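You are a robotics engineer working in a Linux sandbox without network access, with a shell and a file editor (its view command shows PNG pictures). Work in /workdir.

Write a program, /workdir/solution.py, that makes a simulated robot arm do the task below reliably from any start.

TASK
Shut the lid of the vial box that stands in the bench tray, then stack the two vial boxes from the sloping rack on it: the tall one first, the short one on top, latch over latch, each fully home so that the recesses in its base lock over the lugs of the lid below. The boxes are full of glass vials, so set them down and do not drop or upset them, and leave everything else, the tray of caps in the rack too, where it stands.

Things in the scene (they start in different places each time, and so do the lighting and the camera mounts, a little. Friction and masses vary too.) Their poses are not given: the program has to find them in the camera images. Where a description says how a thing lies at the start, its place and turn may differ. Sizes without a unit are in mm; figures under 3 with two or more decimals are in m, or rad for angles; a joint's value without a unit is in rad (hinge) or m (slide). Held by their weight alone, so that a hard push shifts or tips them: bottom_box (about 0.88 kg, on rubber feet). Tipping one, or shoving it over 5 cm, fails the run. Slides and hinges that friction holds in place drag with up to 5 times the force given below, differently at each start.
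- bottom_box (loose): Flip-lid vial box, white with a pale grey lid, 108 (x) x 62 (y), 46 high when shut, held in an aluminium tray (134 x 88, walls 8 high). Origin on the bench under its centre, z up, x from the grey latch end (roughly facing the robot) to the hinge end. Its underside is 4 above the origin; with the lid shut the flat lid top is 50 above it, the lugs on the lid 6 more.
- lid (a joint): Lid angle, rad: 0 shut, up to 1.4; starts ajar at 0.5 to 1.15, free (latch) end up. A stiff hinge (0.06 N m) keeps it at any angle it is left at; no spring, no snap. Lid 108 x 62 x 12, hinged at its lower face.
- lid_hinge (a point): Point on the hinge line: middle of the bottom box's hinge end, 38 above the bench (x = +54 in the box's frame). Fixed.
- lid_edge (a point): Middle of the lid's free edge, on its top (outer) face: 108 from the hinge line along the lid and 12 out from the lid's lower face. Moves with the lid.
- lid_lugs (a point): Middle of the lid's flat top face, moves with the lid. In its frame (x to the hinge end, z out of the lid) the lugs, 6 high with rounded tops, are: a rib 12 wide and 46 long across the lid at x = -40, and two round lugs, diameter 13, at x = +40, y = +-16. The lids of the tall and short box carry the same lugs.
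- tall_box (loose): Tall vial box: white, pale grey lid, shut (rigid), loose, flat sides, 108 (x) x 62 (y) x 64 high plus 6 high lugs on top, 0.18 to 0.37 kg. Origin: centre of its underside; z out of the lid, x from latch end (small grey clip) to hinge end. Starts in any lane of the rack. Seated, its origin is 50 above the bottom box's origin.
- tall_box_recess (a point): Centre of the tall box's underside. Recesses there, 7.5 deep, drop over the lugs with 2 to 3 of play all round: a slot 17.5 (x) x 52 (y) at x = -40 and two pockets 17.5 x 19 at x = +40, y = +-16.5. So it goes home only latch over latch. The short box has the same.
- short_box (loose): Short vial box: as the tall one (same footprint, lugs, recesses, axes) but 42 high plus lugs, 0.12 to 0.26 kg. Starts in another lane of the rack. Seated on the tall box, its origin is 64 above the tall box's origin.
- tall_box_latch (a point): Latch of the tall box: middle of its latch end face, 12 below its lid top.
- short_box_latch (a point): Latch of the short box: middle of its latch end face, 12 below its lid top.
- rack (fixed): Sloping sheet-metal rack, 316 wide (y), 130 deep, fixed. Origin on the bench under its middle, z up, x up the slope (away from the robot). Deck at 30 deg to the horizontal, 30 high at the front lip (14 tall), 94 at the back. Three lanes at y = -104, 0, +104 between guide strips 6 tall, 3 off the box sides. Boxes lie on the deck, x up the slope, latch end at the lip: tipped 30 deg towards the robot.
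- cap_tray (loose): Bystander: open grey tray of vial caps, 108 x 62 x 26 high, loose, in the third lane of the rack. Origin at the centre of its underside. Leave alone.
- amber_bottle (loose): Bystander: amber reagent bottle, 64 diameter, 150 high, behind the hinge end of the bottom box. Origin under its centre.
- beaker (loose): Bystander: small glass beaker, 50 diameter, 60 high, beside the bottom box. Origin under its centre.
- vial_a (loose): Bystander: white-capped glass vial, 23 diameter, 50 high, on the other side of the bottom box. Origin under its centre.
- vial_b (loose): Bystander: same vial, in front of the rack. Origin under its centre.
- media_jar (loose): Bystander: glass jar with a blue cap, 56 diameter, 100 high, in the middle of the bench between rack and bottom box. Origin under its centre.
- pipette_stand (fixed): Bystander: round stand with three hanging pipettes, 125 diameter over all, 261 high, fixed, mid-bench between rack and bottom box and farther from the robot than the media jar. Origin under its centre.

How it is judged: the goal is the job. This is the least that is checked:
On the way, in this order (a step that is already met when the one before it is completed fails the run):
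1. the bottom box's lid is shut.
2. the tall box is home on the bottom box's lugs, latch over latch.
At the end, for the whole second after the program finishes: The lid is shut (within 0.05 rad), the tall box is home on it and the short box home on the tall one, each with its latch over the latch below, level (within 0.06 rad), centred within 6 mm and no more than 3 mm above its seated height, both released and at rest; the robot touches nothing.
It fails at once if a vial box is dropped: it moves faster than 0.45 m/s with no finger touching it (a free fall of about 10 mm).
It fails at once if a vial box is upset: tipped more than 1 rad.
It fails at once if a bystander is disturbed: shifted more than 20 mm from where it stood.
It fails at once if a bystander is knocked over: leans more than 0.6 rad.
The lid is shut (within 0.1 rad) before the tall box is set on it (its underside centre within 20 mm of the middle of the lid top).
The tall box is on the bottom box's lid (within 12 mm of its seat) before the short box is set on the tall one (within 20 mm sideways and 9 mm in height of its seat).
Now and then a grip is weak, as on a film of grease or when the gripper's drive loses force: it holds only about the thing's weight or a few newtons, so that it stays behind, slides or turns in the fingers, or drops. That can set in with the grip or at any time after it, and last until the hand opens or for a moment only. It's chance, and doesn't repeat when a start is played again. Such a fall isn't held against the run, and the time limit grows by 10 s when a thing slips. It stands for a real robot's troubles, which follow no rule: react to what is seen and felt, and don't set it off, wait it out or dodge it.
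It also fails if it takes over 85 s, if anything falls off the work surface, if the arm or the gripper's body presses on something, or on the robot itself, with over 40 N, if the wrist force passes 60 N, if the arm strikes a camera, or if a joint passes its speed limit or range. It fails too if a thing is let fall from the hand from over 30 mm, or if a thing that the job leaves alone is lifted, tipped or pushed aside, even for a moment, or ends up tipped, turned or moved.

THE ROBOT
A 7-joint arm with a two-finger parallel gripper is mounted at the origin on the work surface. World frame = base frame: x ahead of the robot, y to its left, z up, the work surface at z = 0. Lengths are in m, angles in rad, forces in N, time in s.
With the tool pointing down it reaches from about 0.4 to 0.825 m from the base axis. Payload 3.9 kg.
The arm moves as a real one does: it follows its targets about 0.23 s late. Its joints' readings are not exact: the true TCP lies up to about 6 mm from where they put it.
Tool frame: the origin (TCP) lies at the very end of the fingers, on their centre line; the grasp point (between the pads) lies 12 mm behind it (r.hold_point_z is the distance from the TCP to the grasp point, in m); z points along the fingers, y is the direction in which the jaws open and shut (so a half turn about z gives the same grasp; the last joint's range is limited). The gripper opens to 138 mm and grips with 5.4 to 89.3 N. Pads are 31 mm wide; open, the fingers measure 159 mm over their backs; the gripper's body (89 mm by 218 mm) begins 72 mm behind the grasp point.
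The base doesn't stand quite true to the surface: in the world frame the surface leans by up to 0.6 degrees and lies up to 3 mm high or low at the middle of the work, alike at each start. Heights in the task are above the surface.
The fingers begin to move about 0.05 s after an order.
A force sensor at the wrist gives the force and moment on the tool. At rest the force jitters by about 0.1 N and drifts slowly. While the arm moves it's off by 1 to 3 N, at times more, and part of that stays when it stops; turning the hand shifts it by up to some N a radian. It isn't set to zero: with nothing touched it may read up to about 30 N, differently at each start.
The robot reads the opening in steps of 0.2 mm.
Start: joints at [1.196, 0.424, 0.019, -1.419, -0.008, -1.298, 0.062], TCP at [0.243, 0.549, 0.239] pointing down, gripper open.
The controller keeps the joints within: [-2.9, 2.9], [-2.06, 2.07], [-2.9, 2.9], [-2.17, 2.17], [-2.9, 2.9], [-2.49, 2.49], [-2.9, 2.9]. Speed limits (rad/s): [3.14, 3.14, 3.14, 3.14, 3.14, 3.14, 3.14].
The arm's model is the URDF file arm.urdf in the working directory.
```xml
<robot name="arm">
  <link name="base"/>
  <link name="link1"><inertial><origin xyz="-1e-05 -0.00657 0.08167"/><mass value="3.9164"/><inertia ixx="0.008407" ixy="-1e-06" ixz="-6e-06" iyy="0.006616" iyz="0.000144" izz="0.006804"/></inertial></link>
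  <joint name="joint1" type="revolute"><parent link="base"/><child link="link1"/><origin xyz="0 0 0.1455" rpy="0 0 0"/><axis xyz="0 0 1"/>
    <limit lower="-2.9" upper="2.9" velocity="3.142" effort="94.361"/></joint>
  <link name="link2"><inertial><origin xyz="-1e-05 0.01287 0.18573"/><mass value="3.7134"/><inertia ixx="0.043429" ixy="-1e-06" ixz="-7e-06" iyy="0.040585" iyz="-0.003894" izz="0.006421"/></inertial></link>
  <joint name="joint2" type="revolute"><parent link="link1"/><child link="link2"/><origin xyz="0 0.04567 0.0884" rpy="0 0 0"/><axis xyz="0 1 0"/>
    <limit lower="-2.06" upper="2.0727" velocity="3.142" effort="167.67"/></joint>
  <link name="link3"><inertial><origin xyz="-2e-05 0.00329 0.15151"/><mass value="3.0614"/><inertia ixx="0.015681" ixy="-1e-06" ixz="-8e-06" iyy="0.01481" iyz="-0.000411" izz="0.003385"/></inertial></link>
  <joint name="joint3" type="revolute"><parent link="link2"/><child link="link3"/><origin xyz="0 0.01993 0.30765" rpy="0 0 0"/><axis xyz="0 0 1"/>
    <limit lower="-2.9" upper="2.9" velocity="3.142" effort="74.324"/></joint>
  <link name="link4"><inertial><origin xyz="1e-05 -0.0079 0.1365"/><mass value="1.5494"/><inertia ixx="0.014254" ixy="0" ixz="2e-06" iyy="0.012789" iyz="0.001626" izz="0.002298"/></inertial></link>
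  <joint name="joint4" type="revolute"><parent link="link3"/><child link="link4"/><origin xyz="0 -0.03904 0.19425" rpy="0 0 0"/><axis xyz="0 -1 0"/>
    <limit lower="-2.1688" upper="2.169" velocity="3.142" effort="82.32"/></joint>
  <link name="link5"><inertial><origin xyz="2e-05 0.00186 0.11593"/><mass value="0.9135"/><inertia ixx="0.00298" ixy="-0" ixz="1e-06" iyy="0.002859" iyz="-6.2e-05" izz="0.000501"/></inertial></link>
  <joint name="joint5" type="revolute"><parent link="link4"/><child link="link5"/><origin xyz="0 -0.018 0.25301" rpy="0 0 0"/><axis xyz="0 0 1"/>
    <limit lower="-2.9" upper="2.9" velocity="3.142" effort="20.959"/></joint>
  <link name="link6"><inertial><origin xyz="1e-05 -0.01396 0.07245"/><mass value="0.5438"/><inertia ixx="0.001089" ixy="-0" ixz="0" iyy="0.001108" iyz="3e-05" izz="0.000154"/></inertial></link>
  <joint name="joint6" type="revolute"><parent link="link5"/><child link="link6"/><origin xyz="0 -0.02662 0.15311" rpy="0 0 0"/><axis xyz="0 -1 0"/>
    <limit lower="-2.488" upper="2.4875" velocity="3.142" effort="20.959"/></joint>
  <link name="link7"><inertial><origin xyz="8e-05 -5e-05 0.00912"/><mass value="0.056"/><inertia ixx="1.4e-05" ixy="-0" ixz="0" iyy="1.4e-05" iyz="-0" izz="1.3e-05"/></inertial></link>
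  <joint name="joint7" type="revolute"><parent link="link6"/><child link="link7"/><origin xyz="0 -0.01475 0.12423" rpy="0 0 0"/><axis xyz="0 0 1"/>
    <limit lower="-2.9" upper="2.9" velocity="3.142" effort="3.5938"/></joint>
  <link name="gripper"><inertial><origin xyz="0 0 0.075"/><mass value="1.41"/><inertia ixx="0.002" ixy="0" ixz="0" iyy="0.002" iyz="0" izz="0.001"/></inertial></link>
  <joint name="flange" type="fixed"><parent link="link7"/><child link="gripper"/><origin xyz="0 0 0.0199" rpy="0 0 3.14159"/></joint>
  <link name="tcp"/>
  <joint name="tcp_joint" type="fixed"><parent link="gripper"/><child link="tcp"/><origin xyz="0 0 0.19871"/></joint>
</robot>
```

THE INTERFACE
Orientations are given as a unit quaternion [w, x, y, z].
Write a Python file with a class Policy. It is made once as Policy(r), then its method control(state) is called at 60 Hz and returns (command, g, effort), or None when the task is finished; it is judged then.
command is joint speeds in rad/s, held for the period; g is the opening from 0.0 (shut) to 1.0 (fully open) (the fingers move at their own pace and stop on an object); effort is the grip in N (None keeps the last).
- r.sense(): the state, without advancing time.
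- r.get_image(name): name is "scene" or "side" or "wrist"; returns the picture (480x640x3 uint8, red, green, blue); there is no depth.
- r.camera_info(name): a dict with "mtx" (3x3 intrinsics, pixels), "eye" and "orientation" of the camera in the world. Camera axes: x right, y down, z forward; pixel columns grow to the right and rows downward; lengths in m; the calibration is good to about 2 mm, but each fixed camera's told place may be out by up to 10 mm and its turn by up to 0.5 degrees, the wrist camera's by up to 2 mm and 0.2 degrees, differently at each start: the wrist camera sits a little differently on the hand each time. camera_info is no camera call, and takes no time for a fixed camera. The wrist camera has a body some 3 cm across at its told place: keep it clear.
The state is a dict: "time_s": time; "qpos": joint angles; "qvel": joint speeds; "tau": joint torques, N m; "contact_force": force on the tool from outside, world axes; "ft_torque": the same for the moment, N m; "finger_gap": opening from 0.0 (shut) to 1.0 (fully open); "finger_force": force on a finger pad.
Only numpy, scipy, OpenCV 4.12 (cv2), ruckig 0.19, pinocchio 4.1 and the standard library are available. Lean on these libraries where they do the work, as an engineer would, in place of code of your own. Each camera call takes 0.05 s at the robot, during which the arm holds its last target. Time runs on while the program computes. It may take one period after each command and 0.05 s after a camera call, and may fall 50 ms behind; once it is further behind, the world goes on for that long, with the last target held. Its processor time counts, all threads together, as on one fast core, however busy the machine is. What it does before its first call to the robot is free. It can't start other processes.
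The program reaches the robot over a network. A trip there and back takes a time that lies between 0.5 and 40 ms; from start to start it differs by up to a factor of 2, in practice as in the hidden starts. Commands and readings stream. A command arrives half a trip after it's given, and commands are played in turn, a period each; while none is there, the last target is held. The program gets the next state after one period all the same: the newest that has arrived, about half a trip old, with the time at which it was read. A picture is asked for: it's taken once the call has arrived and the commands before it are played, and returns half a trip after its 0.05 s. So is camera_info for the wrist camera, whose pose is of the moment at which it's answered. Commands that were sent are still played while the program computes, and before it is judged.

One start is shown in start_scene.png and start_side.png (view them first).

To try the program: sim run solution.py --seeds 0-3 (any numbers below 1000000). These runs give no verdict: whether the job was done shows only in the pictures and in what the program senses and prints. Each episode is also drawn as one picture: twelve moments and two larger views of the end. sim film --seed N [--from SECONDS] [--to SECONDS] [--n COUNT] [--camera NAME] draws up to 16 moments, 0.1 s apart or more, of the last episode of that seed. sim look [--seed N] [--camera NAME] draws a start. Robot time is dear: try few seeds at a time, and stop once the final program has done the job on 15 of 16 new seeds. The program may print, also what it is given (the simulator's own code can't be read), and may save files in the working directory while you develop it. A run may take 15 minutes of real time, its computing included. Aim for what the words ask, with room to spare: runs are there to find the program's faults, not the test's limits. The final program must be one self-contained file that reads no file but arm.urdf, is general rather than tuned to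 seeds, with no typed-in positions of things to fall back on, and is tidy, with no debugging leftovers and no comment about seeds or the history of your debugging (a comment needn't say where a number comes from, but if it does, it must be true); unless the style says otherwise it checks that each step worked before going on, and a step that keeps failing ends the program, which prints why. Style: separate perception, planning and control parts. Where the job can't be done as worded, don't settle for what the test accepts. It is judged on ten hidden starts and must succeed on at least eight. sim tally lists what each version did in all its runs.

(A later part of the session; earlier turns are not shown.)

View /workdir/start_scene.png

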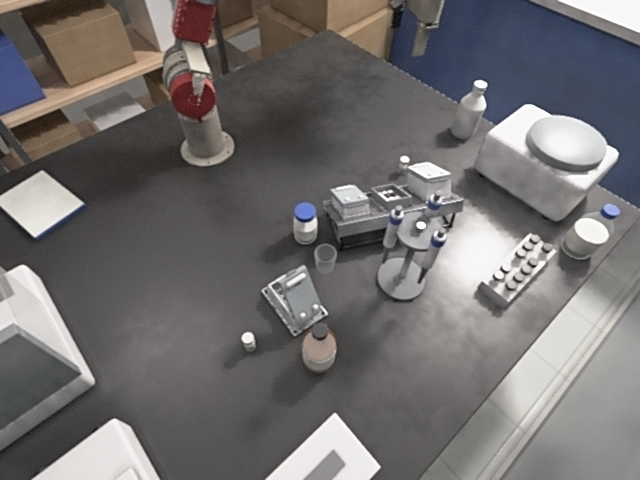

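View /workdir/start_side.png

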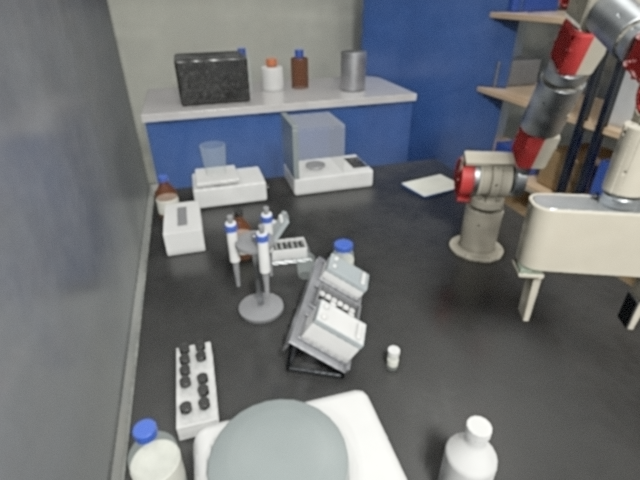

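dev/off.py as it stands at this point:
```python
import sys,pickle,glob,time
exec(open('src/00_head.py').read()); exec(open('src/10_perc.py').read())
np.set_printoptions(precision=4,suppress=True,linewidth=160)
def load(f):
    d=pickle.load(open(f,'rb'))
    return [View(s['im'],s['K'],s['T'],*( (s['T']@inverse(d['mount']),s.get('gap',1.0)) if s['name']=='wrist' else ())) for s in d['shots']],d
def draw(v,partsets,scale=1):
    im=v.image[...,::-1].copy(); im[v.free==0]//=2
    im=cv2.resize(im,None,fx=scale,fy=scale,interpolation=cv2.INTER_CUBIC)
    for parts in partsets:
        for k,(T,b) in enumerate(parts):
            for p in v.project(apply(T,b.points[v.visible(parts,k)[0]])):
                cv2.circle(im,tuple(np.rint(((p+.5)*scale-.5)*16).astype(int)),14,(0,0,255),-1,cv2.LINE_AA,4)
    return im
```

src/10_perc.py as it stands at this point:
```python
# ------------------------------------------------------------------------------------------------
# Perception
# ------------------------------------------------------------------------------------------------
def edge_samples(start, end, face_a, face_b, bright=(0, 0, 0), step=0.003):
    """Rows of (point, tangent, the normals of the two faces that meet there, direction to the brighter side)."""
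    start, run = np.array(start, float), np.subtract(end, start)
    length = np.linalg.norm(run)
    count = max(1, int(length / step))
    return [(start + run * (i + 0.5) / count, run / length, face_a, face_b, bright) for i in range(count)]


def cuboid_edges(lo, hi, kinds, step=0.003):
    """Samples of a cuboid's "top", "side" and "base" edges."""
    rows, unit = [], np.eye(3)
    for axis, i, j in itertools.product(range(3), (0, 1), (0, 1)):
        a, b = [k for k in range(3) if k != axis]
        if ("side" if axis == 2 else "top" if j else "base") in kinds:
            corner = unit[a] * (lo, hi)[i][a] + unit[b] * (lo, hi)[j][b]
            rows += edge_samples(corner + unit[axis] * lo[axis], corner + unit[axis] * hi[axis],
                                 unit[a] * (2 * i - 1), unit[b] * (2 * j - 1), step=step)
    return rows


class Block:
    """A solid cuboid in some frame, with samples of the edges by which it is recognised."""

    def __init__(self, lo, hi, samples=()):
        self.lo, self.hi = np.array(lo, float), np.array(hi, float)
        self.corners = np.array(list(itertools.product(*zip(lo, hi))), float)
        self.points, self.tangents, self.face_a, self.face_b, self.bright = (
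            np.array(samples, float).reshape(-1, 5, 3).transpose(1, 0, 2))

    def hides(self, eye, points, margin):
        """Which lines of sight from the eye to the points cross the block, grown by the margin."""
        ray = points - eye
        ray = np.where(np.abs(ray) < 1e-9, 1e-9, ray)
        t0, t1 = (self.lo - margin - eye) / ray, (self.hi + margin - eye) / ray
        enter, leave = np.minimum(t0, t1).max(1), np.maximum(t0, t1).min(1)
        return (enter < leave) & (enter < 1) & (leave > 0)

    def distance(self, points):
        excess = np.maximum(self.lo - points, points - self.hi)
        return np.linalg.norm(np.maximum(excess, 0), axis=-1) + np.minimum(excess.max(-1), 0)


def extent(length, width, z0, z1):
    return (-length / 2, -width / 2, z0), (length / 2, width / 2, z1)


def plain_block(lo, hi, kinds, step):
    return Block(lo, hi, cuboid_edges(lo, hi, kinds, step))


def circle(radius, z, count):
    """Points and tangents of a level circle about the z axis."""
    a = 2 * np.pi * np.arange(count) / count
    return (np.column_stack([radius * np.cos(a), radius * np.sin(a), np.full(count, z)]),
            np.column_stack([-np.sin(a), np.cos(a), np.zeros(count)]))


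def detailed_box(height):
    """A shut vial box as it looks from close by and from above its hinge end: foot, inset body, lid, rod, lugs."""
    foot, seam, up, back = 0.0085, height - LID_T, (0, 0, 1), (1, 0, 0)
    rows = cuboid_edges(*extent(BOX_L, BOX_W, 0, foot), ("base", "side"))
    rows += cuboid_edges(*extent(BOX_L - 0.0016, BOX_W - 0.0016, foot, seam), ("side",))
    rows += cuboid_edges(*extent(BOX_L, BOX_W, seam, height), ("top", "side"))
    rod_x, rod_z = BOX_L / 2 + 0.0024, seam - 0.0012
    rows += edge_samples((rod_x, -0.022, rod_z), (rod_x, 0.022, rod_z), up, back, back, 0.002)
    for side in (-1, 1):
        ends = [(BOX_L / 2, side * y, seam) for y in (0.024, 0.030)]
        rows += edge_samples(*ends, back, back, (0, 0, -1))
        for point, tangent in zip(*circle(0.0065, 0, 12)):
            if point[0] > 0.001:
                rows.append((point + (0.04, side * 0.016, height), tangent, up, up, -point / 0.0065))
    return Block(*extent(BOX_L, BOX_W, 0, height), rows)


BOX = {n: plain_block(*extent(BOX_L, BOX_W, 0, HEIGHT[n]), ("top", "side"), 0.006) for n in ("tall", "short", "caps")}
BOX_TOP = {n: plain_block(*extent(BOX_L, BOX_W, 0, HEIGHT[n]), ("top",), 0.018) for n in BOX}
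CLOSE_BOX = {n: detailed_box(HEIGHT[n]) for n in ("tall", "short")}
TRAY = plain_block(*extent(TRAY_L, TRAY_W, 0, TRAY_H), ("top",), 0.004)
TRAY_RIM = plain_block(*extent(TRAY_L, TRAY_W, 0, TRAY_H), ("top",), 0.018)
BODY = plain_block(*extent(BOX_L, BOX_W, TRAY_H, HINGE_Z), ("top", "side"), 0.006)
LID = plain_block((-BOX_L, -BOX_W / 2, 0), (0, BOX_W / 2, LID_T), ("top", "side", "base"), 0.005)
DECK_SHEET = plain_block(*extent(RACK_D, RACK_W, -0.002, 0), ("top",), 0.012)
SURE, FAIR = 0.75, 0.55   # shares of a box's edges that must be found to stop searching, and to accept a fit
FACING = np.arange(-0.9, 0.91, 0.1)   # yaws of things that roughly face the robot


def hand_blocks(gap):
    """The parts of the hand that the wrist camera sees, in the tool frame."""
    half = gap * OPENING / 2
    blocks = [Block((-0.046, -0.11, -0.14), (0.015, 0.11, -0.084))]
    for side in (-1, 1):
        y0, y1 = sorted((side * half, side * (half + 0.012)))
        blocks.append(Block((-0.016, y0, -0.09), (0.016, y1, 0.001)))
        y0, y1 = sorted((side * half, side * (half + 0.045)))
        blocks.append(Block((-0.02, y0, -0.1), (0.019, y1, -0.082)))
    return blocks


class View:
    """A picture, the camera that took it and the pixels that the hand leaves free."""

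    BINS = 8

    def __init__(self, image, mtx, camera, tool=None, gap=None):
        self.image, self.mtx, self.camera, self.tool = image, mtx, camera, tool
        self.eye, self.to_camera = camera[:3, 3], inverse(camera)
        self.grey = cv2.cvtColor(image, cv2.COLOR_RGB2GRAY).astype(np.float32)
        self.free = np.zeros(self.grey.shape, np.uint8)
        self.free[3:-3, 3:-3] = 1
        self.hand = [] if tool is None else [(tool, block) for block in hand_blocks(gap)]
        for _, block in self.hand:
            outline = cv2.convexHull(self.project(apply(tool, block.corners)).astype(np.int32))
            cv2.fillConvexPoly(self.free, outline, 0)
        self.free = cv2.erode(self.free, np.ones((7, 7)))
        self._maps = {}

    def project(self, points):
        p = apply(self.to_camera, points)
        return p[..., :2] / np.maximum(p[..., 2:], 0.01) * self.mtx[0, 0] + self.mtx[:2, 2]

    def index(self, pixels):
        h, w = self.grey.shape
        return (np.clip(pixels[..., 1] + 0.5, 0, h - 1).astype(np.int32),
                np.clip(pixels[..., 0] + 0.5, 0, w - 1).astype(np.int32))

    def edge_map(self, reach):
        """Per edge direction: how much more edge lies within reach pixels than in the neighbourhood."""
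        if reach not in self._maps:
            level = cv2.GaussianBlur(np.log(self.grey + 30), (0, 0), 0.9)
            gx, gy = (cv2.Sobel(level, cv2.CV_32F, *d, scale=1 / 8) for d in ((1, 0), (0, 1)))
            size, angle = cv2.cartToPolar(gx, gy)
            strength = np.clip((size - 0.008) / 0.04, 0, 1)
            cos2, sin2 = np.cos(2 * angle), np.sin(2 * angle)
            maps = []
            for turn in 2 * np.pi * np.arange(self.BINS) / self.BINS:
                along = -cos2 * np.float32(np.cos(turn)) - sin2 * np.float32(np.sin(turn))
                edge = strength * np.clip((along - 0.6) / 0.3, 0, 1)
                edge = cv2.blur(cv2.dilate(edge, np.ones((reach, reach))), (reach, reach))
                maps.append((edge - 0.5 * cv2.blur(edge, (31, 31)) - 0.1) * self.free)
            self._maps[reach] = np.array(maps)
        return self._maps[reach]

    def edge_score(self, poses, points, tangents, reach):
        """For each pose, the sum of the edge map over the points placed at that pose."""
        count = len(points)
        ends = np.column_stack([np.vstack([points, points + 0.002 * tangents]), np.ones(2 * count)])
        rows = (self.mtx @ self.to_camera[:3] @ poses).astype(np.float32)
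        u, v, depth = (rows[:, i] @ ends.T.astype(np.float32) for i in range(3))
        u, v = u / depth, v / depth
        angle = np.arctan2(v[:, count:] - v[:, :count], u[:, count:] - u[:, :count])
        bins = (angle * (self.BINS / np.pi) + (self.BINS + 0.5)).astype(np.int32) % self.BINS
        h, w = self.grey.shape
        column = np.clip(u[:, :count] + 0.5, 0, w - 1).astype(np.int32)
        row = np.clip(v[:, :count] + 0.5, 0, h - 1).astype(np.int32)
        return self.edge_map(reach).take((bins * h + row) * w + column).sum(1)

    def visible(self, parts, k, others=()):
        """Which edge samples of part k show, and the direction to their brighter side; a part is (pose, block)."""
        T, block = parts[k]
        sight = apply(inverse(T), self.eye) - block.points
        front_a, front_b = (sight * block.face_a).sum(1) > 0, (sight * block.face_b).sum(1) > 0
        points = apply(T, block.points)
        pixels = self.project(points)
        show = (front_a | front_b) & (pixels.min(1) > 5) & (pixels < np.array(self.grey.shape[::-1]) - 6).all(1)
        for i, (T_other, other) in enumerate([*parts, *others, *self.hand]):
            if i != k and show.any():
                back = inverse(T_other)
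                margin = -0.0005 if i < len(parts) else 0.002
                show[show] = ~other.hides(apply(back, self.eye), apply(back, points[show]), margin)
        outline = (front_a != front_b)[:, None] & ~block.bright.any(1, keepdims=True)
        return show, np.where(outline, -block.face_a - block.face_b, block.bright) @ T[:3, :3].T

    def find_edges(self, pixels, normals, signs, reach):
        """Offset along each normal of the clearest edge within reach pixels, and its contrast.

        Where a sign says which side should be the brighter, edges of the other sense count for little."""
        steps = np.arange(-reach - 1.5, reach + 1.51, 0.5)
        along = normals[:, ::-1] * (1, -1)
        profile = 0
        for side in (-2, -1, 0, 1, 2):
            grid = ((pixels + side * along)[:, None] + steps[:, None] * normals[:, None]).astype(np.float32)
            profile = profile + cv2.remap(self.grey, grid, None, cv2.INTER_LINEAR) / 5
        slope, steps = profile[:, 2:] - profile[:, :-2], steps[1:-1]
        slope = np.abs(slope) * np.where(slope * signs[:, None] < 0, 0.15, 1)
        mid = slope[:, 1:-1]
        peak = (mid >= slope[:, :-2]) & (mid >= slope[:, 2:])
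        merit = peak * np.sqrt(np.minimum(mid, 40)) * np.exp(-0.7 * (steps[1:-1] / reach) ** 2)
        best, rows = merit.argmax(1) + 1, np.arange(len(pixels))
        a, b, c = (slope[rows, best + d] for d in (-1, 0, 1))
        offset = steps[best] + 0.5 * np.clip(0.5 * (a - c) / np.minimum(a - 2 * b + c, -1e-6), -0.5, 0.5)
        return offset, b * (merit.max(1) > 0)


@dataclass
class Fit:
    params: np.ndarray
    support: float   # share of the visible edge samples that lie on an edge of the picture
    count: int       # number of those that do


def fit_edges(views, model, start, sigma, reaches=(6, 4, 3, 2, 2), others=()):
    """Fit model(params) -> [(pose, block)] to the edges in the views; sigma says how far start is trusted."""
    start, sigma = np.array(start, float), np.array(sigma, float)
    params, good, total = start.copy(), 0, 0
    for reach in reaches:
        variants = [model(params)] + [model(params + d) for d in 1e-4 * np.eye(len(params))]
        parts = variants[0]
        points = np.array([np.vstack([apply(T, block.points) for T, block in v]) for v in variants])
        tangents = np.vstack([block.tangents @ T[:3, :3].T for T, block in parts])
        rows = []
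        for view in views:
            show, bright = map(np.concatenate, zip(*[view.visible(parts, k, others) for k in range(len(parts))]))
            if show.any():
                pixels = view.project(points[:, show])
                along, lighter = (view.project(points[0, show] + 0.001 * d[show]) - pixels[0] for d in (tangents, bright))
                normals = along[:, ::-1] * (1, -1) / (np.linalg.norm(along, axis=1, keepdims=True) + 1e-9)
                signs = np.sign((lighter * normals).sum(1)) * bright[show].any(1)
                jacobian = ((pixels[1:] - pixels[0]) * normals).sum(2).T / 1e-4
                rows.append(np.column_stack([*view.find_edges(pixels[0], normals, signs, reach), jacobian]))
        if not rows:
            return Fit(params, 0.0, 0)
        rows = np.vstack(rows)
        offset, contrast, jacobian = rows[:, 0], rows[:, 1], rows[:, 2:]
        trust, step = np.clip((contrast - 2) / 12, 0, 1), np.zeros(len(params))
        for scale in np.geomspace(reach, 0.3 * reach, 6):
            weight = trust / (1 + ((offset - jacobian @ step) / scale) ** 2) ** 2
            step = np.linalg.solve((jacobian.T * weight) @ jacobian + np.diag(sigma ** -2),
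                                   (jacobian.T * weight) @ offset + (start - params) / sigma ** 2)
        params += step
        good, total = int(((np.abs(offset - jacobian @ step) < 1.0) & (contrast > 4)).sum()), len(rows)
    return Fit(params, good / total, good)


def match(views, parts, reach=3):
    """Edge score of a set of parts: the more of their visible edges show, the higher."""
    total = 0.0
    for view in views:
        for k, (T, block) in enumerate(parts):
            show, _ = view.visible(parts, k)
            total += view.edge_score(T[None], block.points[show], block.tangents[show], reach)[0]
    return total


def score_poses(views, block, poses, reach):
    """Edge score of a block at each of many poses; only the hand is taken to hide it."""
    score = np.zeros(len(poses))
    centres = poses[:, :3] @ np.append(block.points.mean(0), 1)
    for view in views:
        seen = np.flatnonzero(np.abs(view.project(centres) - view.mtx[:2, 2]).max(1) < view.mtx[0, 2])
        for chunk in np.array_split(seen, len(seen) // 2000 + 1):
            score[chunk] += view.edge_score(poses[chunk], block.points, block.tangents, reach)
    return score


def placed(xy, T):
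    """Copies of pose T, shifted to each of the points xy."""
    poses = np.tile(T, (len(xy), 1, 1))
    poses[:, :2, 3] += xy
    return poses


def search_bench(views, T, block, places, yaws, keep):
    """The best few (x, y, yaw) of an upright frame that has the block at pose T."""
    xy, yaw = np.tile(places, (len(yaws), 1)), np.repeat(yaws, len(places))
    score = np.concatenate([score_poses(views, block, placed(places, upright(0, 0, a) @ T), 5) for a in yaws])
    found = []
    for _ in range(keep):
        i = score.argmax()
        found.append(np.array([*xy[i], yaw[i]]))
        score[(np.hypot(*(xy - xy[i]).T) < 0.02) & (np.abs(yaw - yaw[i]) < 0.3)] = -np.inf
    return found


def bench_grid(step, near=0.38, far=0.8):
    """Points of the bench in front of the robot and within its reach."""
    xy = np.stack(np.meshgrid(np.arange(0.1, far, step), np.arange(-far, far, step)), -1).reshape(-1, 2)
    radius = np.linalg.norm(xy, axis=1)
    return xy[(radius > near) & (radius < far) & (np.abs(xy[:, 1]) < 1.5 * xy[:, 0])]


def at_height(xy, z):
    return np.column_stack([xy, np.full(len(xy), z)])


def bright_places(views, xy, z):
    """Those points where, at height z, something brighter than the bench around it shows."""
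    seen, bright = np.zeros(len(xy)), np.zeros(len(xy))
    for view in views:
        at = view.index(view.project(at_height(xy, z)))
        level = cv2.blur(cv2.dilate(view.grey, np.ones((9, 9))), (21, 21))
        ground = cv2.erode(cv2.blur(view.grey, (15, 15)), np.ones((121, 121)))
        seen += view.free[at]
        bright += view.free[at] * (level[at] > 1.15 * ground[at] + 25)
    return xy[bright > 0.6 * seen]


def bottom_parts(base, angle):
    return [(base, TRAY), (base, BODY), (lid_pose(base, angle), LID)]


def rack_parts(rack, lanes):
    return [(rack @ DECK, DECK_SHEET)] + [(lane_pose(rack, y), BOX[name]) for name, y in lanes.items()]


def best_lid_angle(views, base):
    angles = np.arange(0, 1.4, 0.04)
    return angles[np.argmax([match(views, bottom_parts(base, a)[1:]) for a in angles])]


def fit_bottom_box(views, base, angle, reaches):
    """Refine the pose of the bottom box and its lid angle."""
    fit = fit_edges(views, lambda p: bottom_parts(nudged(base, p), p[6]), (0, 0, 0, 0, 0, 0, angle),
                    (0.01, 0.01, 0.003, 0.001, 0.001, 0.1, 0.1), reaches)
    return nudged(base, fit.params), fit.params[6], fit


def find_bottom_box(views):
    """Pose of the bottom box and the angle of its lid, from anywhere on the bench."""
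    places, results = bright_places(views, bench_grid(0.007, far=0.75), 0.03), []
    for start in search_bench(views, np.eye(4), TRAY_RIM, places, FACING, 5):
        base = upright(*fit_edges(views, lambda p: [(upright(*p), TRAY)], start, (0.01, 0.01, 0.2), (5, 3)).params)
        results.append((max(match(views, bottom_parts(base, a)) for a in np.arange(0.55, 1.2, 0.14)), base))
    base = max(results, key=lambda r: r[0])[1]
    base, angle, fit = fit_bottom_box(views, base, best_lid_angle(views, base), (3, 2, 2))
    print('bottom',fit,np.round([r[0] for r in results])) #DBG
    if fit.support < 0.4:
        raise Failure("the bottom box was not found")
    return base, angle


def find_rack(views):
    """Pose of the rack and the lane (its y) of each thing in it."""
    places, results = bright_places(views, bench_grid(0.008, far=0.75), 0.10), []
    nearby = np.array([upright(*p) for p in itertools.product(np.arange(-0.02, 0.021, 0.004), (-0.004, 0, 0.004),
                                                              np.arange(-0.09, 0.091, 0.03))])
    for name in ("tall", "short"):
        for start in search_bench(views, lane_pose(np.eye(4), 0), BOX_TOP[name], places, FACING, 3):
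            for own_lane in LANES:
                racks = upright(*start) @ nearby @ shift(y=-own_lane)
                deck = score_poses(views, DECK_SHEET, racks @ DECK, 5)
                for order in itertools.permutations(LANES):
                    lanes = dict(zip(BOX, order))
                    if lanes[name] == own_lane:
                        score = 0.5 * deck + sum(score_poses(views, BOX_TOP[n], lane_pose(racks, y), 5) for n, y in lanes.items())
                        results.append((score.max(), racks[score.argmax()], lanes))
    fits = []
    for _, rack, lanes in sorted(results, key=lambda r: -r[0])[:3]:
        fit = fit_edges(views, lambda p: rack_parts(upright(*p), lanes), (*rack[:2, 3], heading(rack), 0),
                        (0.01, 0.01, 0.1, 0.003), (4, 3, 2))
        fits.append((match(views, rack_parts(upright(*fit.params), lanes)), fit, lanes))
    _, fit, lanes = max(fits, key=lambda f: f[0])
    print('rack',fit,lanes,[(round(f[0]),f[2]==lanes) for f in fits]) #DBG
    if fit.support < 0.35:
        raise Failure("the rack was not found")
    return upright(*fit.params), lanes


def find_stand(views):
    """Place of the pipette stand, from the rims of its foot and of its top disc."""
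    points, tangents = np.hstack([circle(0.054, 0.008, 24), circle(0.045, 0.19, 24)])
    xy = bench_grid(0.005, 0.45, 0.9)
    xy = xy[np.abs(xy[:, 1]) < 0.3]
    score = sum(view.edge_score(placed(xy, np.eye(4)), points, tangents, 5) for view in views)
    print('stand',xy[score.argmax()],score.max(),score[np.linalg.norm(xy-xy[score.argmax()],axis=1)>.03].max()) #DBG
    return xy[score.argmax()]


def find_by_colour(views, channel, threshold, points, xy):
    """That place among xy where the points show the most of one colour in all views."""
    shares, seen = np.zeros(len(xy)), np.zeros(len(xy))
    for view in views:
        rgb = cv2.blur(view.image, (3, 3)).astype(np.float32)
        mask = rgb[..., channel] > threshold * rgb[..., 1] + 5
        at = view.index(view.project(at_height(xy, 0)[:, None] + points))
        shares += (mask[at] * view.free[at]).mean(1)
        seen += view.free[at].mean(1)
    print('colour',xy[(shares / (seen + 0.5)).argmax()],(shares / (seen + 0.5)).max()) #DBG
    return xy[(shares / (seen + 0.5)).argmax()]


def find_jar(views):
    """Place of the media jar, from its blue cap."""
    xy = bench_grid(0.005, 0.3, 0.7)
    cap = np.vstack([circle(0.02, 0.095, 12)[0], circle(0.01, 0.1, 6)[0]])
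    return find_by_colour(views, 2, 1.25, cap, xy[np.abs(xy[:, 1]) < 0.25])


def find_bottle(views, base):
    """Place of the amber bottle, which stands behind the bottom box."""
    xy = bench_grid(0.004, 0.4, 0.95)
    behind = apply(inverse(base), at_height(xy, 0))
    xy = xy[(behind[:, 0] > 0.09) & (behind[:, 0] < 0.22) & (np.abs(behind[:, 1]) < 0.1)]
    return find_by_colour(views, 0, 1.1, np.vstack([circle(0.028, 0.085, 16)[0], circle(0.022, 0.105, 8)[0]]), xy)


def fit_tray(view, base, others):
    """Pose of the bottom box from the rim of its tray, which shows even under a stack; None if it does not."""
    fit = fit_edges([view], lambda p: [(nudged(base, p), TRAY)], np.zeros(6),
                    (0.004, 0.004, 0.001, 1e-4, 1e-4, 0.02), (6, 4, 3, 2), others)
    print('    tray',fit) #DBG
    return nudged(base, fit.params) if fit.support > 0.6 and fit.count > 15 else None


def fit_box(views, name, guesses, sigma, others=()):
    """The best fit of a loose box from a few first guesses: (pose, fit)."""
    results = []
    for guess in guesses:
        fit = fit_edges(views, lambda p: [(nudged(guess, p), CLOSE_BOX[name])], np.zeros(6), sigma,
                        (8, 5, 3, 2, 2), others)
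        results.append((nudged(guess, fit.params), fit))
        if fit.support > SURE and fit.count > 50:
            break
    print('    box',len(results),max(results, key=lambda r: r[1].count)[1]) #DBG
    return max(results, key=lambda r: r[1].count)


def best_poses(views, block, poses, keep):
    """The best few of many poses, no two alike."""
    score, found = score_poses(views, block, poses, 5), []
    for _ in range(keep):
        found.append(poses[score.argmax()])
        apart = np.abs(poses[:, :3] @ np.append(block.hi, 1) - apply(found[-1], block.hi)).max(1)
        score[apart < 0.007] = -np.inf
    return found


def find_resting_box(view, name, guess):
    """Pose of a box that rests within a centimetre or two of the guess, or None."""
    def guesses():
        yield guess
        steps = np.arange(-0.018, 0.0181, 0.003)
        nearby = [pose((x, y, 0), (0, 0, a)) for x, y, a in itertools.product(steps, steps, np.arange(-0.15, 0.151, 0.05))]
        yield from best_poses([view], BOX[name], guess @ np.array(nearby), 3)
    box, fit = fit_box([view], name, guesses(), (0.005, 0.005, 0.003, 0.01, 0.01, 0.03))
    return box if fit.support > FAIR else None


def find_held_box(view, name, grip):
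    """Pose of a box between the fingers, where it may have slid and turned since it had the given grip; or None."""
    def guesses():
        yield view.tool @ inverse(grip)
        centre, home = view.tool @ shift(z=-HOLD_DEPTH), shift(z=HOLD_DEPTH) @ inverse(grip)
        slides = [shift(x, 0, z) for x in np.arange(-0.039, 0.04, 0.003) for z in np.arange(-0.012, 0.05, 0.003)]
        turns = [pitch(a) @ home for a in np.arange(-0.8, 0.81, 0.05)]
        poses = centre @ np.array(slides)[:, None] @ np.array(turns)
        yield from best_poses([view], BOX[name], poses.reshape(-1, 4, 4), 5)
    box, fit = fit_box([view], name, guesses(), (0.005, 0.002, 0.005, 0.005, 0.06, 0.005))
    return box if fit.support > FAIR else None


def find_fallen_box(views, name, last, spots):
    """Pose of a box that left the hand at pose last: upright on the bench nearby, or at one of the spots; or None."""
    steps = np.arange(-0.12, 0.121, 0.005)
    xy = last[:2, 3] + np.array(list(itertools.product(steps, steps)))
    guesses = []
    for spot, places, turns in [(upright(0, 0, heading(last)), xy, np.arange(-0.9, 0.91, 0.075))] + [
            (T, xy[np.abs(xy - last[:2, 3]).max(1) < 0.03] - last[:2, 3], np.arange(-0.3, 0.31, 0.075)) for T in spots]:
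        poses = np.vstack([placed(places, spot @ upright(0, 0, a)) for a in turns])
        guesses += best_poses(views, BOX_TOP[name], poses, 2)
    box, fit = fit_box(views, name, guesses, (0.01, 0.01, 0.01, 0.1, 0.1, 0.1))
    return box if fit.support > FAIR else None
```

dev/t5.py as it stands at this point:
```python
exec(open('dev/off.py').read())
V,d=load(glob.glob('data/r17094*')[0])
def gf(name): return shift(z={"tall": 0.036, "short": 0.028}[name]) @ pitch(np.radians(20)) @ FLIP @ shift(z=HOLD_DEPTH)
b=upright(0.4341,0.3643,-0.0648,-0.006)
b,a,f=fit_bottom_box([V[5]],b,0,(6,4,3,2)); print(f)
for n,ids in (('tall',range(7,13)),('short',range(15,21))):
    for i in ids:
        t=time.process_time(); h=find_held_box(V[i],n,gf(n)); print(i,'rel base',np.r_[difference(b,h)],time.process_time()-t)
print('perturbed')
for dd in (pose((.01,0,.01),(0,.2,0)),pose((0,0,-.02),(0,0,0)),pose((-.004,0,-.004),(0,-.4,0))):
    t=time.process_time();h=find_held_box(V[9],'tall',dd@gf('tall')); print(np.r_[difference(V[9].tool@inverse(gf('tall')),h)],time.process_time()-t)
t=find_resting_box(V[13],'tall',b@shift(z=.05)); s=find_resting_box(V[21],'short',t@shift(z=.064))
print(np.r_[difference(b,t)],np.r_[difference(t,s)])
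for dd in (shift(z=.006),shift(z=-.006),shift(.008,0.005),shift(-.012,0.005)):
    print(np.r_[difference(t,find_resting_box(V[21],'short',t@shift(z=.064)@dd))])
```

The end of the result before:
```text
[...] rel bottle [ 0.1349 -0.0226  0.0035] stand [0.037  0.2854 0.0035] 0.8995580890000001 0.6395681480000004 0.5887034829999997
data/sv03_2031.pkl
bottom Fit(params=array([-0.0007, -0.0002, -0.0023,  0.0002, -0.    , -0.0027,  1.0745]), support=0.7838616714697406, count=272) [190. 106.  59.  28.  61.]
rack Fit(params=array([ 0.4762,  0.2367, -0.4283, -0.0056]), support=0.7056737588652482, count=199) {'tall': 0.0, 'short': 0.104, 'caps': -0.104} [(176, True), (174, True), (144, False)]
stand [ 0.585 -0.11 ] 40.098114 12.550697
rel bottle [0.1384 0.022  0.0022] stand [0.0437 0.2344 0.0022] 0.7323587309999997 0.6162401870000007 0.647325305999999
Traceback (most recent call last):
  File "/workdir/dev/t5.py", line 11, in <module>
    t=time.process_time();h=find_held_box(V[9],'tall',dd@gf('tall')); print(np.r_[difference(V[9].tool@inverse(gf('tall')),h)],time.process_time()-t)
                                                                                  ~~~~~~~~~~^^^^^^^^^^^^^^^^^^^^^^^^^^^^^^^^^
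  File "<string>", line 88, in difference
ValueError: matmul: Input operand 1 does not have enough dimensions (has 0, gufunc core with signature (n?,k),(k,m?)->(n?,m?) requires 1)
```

```bash
cd /workdir; python3 - <<'E'
p=open('src/10_perc.py').read()
p=p.replace('''    rows += cuboid_edges(*extent(BOX_L, BOX_W, seam, height), ("top", "side"))
''','''    lid = cuboid_edges(*extent(BOX_L, BOX_W, seam, height), ("top", "side"))
    rows += [row for row in lid if row[0][0] < BOX_L / 2 - 1e-6 or row[1][2]]   # the top hinge-end edge is too faint
''')
p=p.replace("np.sqrt(np.minimum(mid, 40))","np.sqrt(np.minimum(mid, 90))")
a=p.index('    results = []\n    for guess in guesses:'); b=p.index('def best_poses')
p=p[:a]+'''    results = []
    for guess in guesses:
        for reaches in ((3, 3, 2, 2), (9, 6, 4, 3, 2, 2)):
            fit = fit_edges(views, lambda p: [(nudged(guess, p), CLOSE_BOX[name])], np.zeros(6), sigma, reaches, others)
            results.append((nudged(guess, fit.params), fit))
        best = max(results, key=lambda r: r[1].count * r[1].support)
        if best[1].support > SURE and best[1].count > 50:
            break
    print('    box',len(results),best[1]) #DBG
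    return best


'''+p[b:]
a=p.index('def best_poses'); b=p.index('def find_resting_box')
p=p[:a]+'''def best_poses(views, block, poses, keep):
    """The best few of many poses, no two alike."""
    score, found = score_poses(views, block, poses, 5), []
    order = np.argsort(-score)[:500]
    for T in poses[order]:
        if all(np.abs(apply(T, block.corners) - apply(other, block.corners)).max() > 0.008 for other in found):
            found.append(T)
            if len(found) == keep:
                break
    return found


def shown_edges(view, T, block, stride=3):
    """A copy of the block with some of those samples that show at pose T, for quick searches around it."""
    sight = apply(inverse(T), view.eye) - block.points
    facing = np.maximum((sight * block.face_a).sum(1), (sight * block.face_b).sum(1)) > 0
    rows = np.stack([block.points, block.tangents, block.face_a, block.face_b, block.bright], 1)
    return Block(block.lo, block.hi, rows[facing][::stride])


'''+p[b:]
p=p.replace("best_poses([view], BOX[name], guess @ np.array(nearby), 3)","best_poses([view], shown_edges(view, guess, CLOSE_BOX[name]), guess @ np.array(nearby), 3)")
p=p.replace("best_poses([view], BOX[name], poses.reshape(-1, 4, 4), 5)","best_poses([view], shown_edges(view, centre @ home, CLOSE_BOX[name]), poses.reshape(-1, 4, 4), 5)")
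p=p.replace("np.arange(-0.8, 0.81, 0.05)","np.arange(-0.72, 0.73, 0.06)")
open('src/10_perc.py','w').write(p)
E
cat > dev/t5.py <<'E'
exec(open('dev/off.py').read())
P=print; print=lambda *a:None
V,d=load(glob.glob('data/r17094*')[0])
def gf(name): return shift(z={"tall": 0.036, "short": 0.028}[name]) @ pitch(np.radians(20)) @ FLIP @ shift(z=HOLD_DEPTH)
b=upright(0.4341,0.3643,-0.0648,-0.006)
b,a,f=fit_bottom_box([V[5]],b,0,(6,4,3,2))
rng=np.random.default_rng(0)
def err(A,B): return 99 if B is None else np.abs(apply(A,BOX['tall'].corners)-apply(B,BOX['tall'].corners)).max()*1000
for n,ids in (('tall',range(7,13)),('short',range(15,21))):
    for i in ids:
        h=find_held_box(V[i],n,gf(n)); g=inverse(h)@V[i].tool; t=time.process_time()
        P(i,np.r_[difference(V[i].tool@inverse(gf(n)),h)],np.r_[difference(b,h)])
        P('    ',np.round([err(h,find_held_box(V[i],n,pose(rng.normal(size=3)*[s,.0007,s],(0,rng.normal()*s*10,0))@g)) for s in [.002]*6+[.008]*6],1),(time.process_time()-t)/12)
t=find_resting_box(V[13],'tall',b@shift(z=.05)); s=find_resting_box(V[21],'short',t@shift(z=.064))
P(np.r_[difference(b,t)],np.r_[difference(t,s)])
for i,n in ((6,'tall'),(13,'tall'),(14,'short'),(21,'short')):
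    h=find_resting_box(V[i],n,{13:t,21:s}.get(i,[p for k,p,_ in d['fits'] if k==i][-1][0][0]))
    P(i,np.round([err(h,find_resting_box(V[i],n,h@pose(rng.normal(size=3)*[s,s,.003],(0,0,rng.normal()*s*7)))) for s in [.002]*8+[.008]*8],1))
E
python3 dev/t5.py
```

```text
7 [-0.001   0.0008  0.0004  0.0014  0.008  -0.0011] [ 0.0958 -0.4522  0.0587  0.047  -0.5077  0.1601]
     [0.2 0.2 0.2 0.1 0.2 0.1 0.1 0.1 0.2 0.2 0.1 0.2] 0.16159772816666665
8 [-0.001   0.0007  0.0005  0.0005  0.0072 -0.0006] [ 0.0953 -0.4519  0.0982  0.047  -0.5071  0.1632]
     [0.1 0.1 0.1 0.2 0.2 0.2 3.9 0.1 0.1 0.1 0.  0.1] 0.2995101408333333
9 [-0.001   0.0006  0.0004 -0.0004  0.0089 -0.0019] [-0.0303 -0.0056  0.079  -0.0016  0.0029 -0.014 ]
     [0.1 0.1 0.1 0.1 0.1 0.1 0.1 0.1 0.1 0.1 0.1 0.1] 0.2794055623333333
10 [-0.001   0.0005  0.0004 -0.0016  0.01   -0.0017] [ 0.0005  0.001   0.0614  0.0112 -0.0024 -0.0158]
     [ 0.1  0.1  0.1  0.1  0.1  0.1  0.1  0.1 59.2  0.1  0.1  0.1] 0.2867976339166665
11 [-0.0011  0.0005  0.0004 -0.0013  0.01   -0.0017] [ 0.0015 -0.0003  0.0582  0.0076  0.0018 -0.0045]
     [ 0.1  0.1  0.1  0.1  5.5  0.1  0.1  0.1 44.1  0.1 48.9  0.1] 0.3819839567499999
12 [-0.0011  0.0005  0.0003 -0.001   0.0131 -0.0007] [ 0.0024  0.001   0.0524  0.0127  0.0069 -0.0123]
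     [0.  0.1 0.1 0.1 0.  0.1 0.1 0.1 0.1 0.1 0.1 0. ] 0.23545996616666662
15 [-0.0018  0.0007 -0.     -0.0001  0.0041 -0.0011] [ 0.1125 -0.5549  0.0579  0.0432 -0.5167  0.1588]
     [0.1 0.1 0.1 0.1 0.1 0.1 0.1 0.1 0.1 0.1 0.1 0.1] 0.21433018466666662
16 [-0.0017  0.0007 -0.0003 -0.0004  0.0004 -0.0014] [ 0.1122 -0.554   0.0972  0.0451 -0.5188  0.1604]
     [0.1 0.1 0.1 0.1 0.1 0.1 0.1 0.1 0.1 0.1 0.1 0.1] 0.2698547622499999
17 [-0.0017  0.0006 -0.0001  0.0001  0.0039 -0.0006] [-0.0245 -0.0073  0.145  -0.0054  0.0128 -0.0139]
     [0.1 0.  0.1 0.1 8.4 0.1 0.  5.6 0.1 0.1 0.1 0.2] 0.2734916282500001
18 [-0.0019  0.0007  0.0001 -0.      0.0086 -0.0024] [0.002  0.0043 0.1292 0.0057 0.0344 0.0005]
     [46.8  0.1  8.8  0.1  0.2  0.2 14.7 17.5 48.7  0.2  8.8  0.2] 0.40720085833333347
19 [-0.0018  0.0007  0.0001  0.0004  0.0066 -0.001 ] [ 0.003   0.0032  0.1169  0.0069  0.0334 -0.043 ]
     [ 0.1  0.1  5.9  0.1  0.1 47.3 14.8 47.2  5.9 47.4 13.5  0.2] 0.368743156833333
20 [-0.0017  0.0006  0.0002  0.0004  0.0051 -0.001 ] [ 0.0031  0.0032  0.1167  0.0058  0.0313 -0.0477]
     [ 0.1 13.2  0.1  0.1  0.1  0.1 14.  13.9 13.3 14.2  0.1  0.1] 0.41381521008333344
[ 0.0028  0.0012  0.0524 -0.0006 -0.0324 -0.0022] [ 0.0019  0.0024  0.0632  0.0006  0.0028 -0.0399]
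6 [0.1 0.1 7.  0.1 6.9 0.1 0.9 6.1 0.1 0.1 4.2 0.2 0.1 0.5 0.1 0.3]
13 [0.  2.1 0.  2.1 2.2 2.1 0.1 0.  0.1 2.1 0.2 2.1 2.2 2.1 0.4 0.1]
14 [0.  0.  0.  0.1 0.1 8.3 0.  0.1 0.1 0.1 0.1 0.1 0.2 0.  0.  0. ]
21 [0.6 0.6 0.7 0.7 0.6 0.6 0.6 0.7 0.6 0.6 0.5 0.6 0.5 0.6 0.3 0.6]
```

```bash
cd /workdir; cat > dev/t6.py <<'E'
exec(open('dev/off.py').read())
V,d=load(glob.glob('data/r17094*')[0])
b=upright(0.4341,0.3643,-0.0648,-0.006)
L=plain_block(*extent(BOX_L,BOX_W,.038,.05),('top',),.003)
held=[(b@shift(-.03,-.0056,.079),BOX['tall'])]
for ids in ([5],[9],[5,9]):
  for blk in (TRAY,L):
    print(ids,fit_edges([V[i] for i in ids],lambda p:[(nudged(b,p),blk)],np.zeros(6),(.005,.005,.005,.01,.01,.03),(4,3,2,2),(held if ids==[9] else [])+([(b,L)] if blk is TRAY else [])))
for i in (13,17):
  for z in (.05,.053):
    g=b@shift(.002,.001,z)
    print(i,z,fit_edges([V[i]],lambda p:[(nudged(g,p),CLOSE_BOX['tall'])],np.zeros(6),(.005,.005,.005,.01,.01,.03),(4,3,2,2),[(b@shift(-.0245,-.0073,.145),BOX['short'])] if i==17 else []))
t=b@pose((.0028,.0012,.0524),(0,0,0))
ims=[draw(V[13],[[(t,CLOSE_BOX['tall'])]],4)[200:1400,600:1400],draw(V[17],[[(t,CLOSE_BOX['tall'])]],4)[:1200,600:1400]]
cv2.imwrite('z.png',np.hstack(ims))
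E
python3 dev/t6.py; sim film --seed 1 --from 31 --to 34 --n 4 --camera side
```

View /workdir/z.png

```text
[5] Fit(params=array([ 0.    , -0.0003,  0.0006, -0.001 ,  0.0012,  0.0006]), support=0.9885057471264368, count=86)
[5] Fit(params=array([-0.0001,  0.0001, -0.0038, -0.0006,  0.    ,  0.0008]), support=0.9, count=81)
[9] Fit(params=array([ 0.0001, -0.    ,  0.0003,  0.0013, -0.0007, -0.001 ]), support=1.0, count=48)
[9] Fit(params=array([ 0.0003,  0.0002, -0.0012, -0.0006,  0.0008, -0.0031]), support=0.9782608695652174, count=45)
[5, 9] Fit(params=array([ 0.0001, -0.0002,  0.0001,  0.0009, -0.0018,  0.0005]), support=0.9530201342281879, count=142)
[5, 9] Fit(params=array([ 0.0002,  0.0001, -0.0022, -0.0007, -0.0013,  0.0015]), support=0.6485148514851485, count=131)
13 0.05 Fit(params=array([ 0.0003,  0.0002,  0.002 ,  0.0004,  0.0071, -0.001 ]), support=0.907608695652174, count=167)
13 0.053 Fit(params=array([ 0.0003,  0.0002, -0.001 ,  0.0003,  0.007 , -0.001 ]), support=0.907608695652174, count=167)
17 0.05 Fit(params=array([-0.0002,  0.0013,  0.002 ,  0.0083,  0.0106, -0.0071]), support=0.7857142857142857, count=110)
17 0.053 Fit(params=array([-0.0002,  0.0013, -0.001 ,  0.0083,  0.0104, -0.007 ]), support=0.7785714285714286, count=109)
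picture: /workdir/pics/part_0_1.png
```

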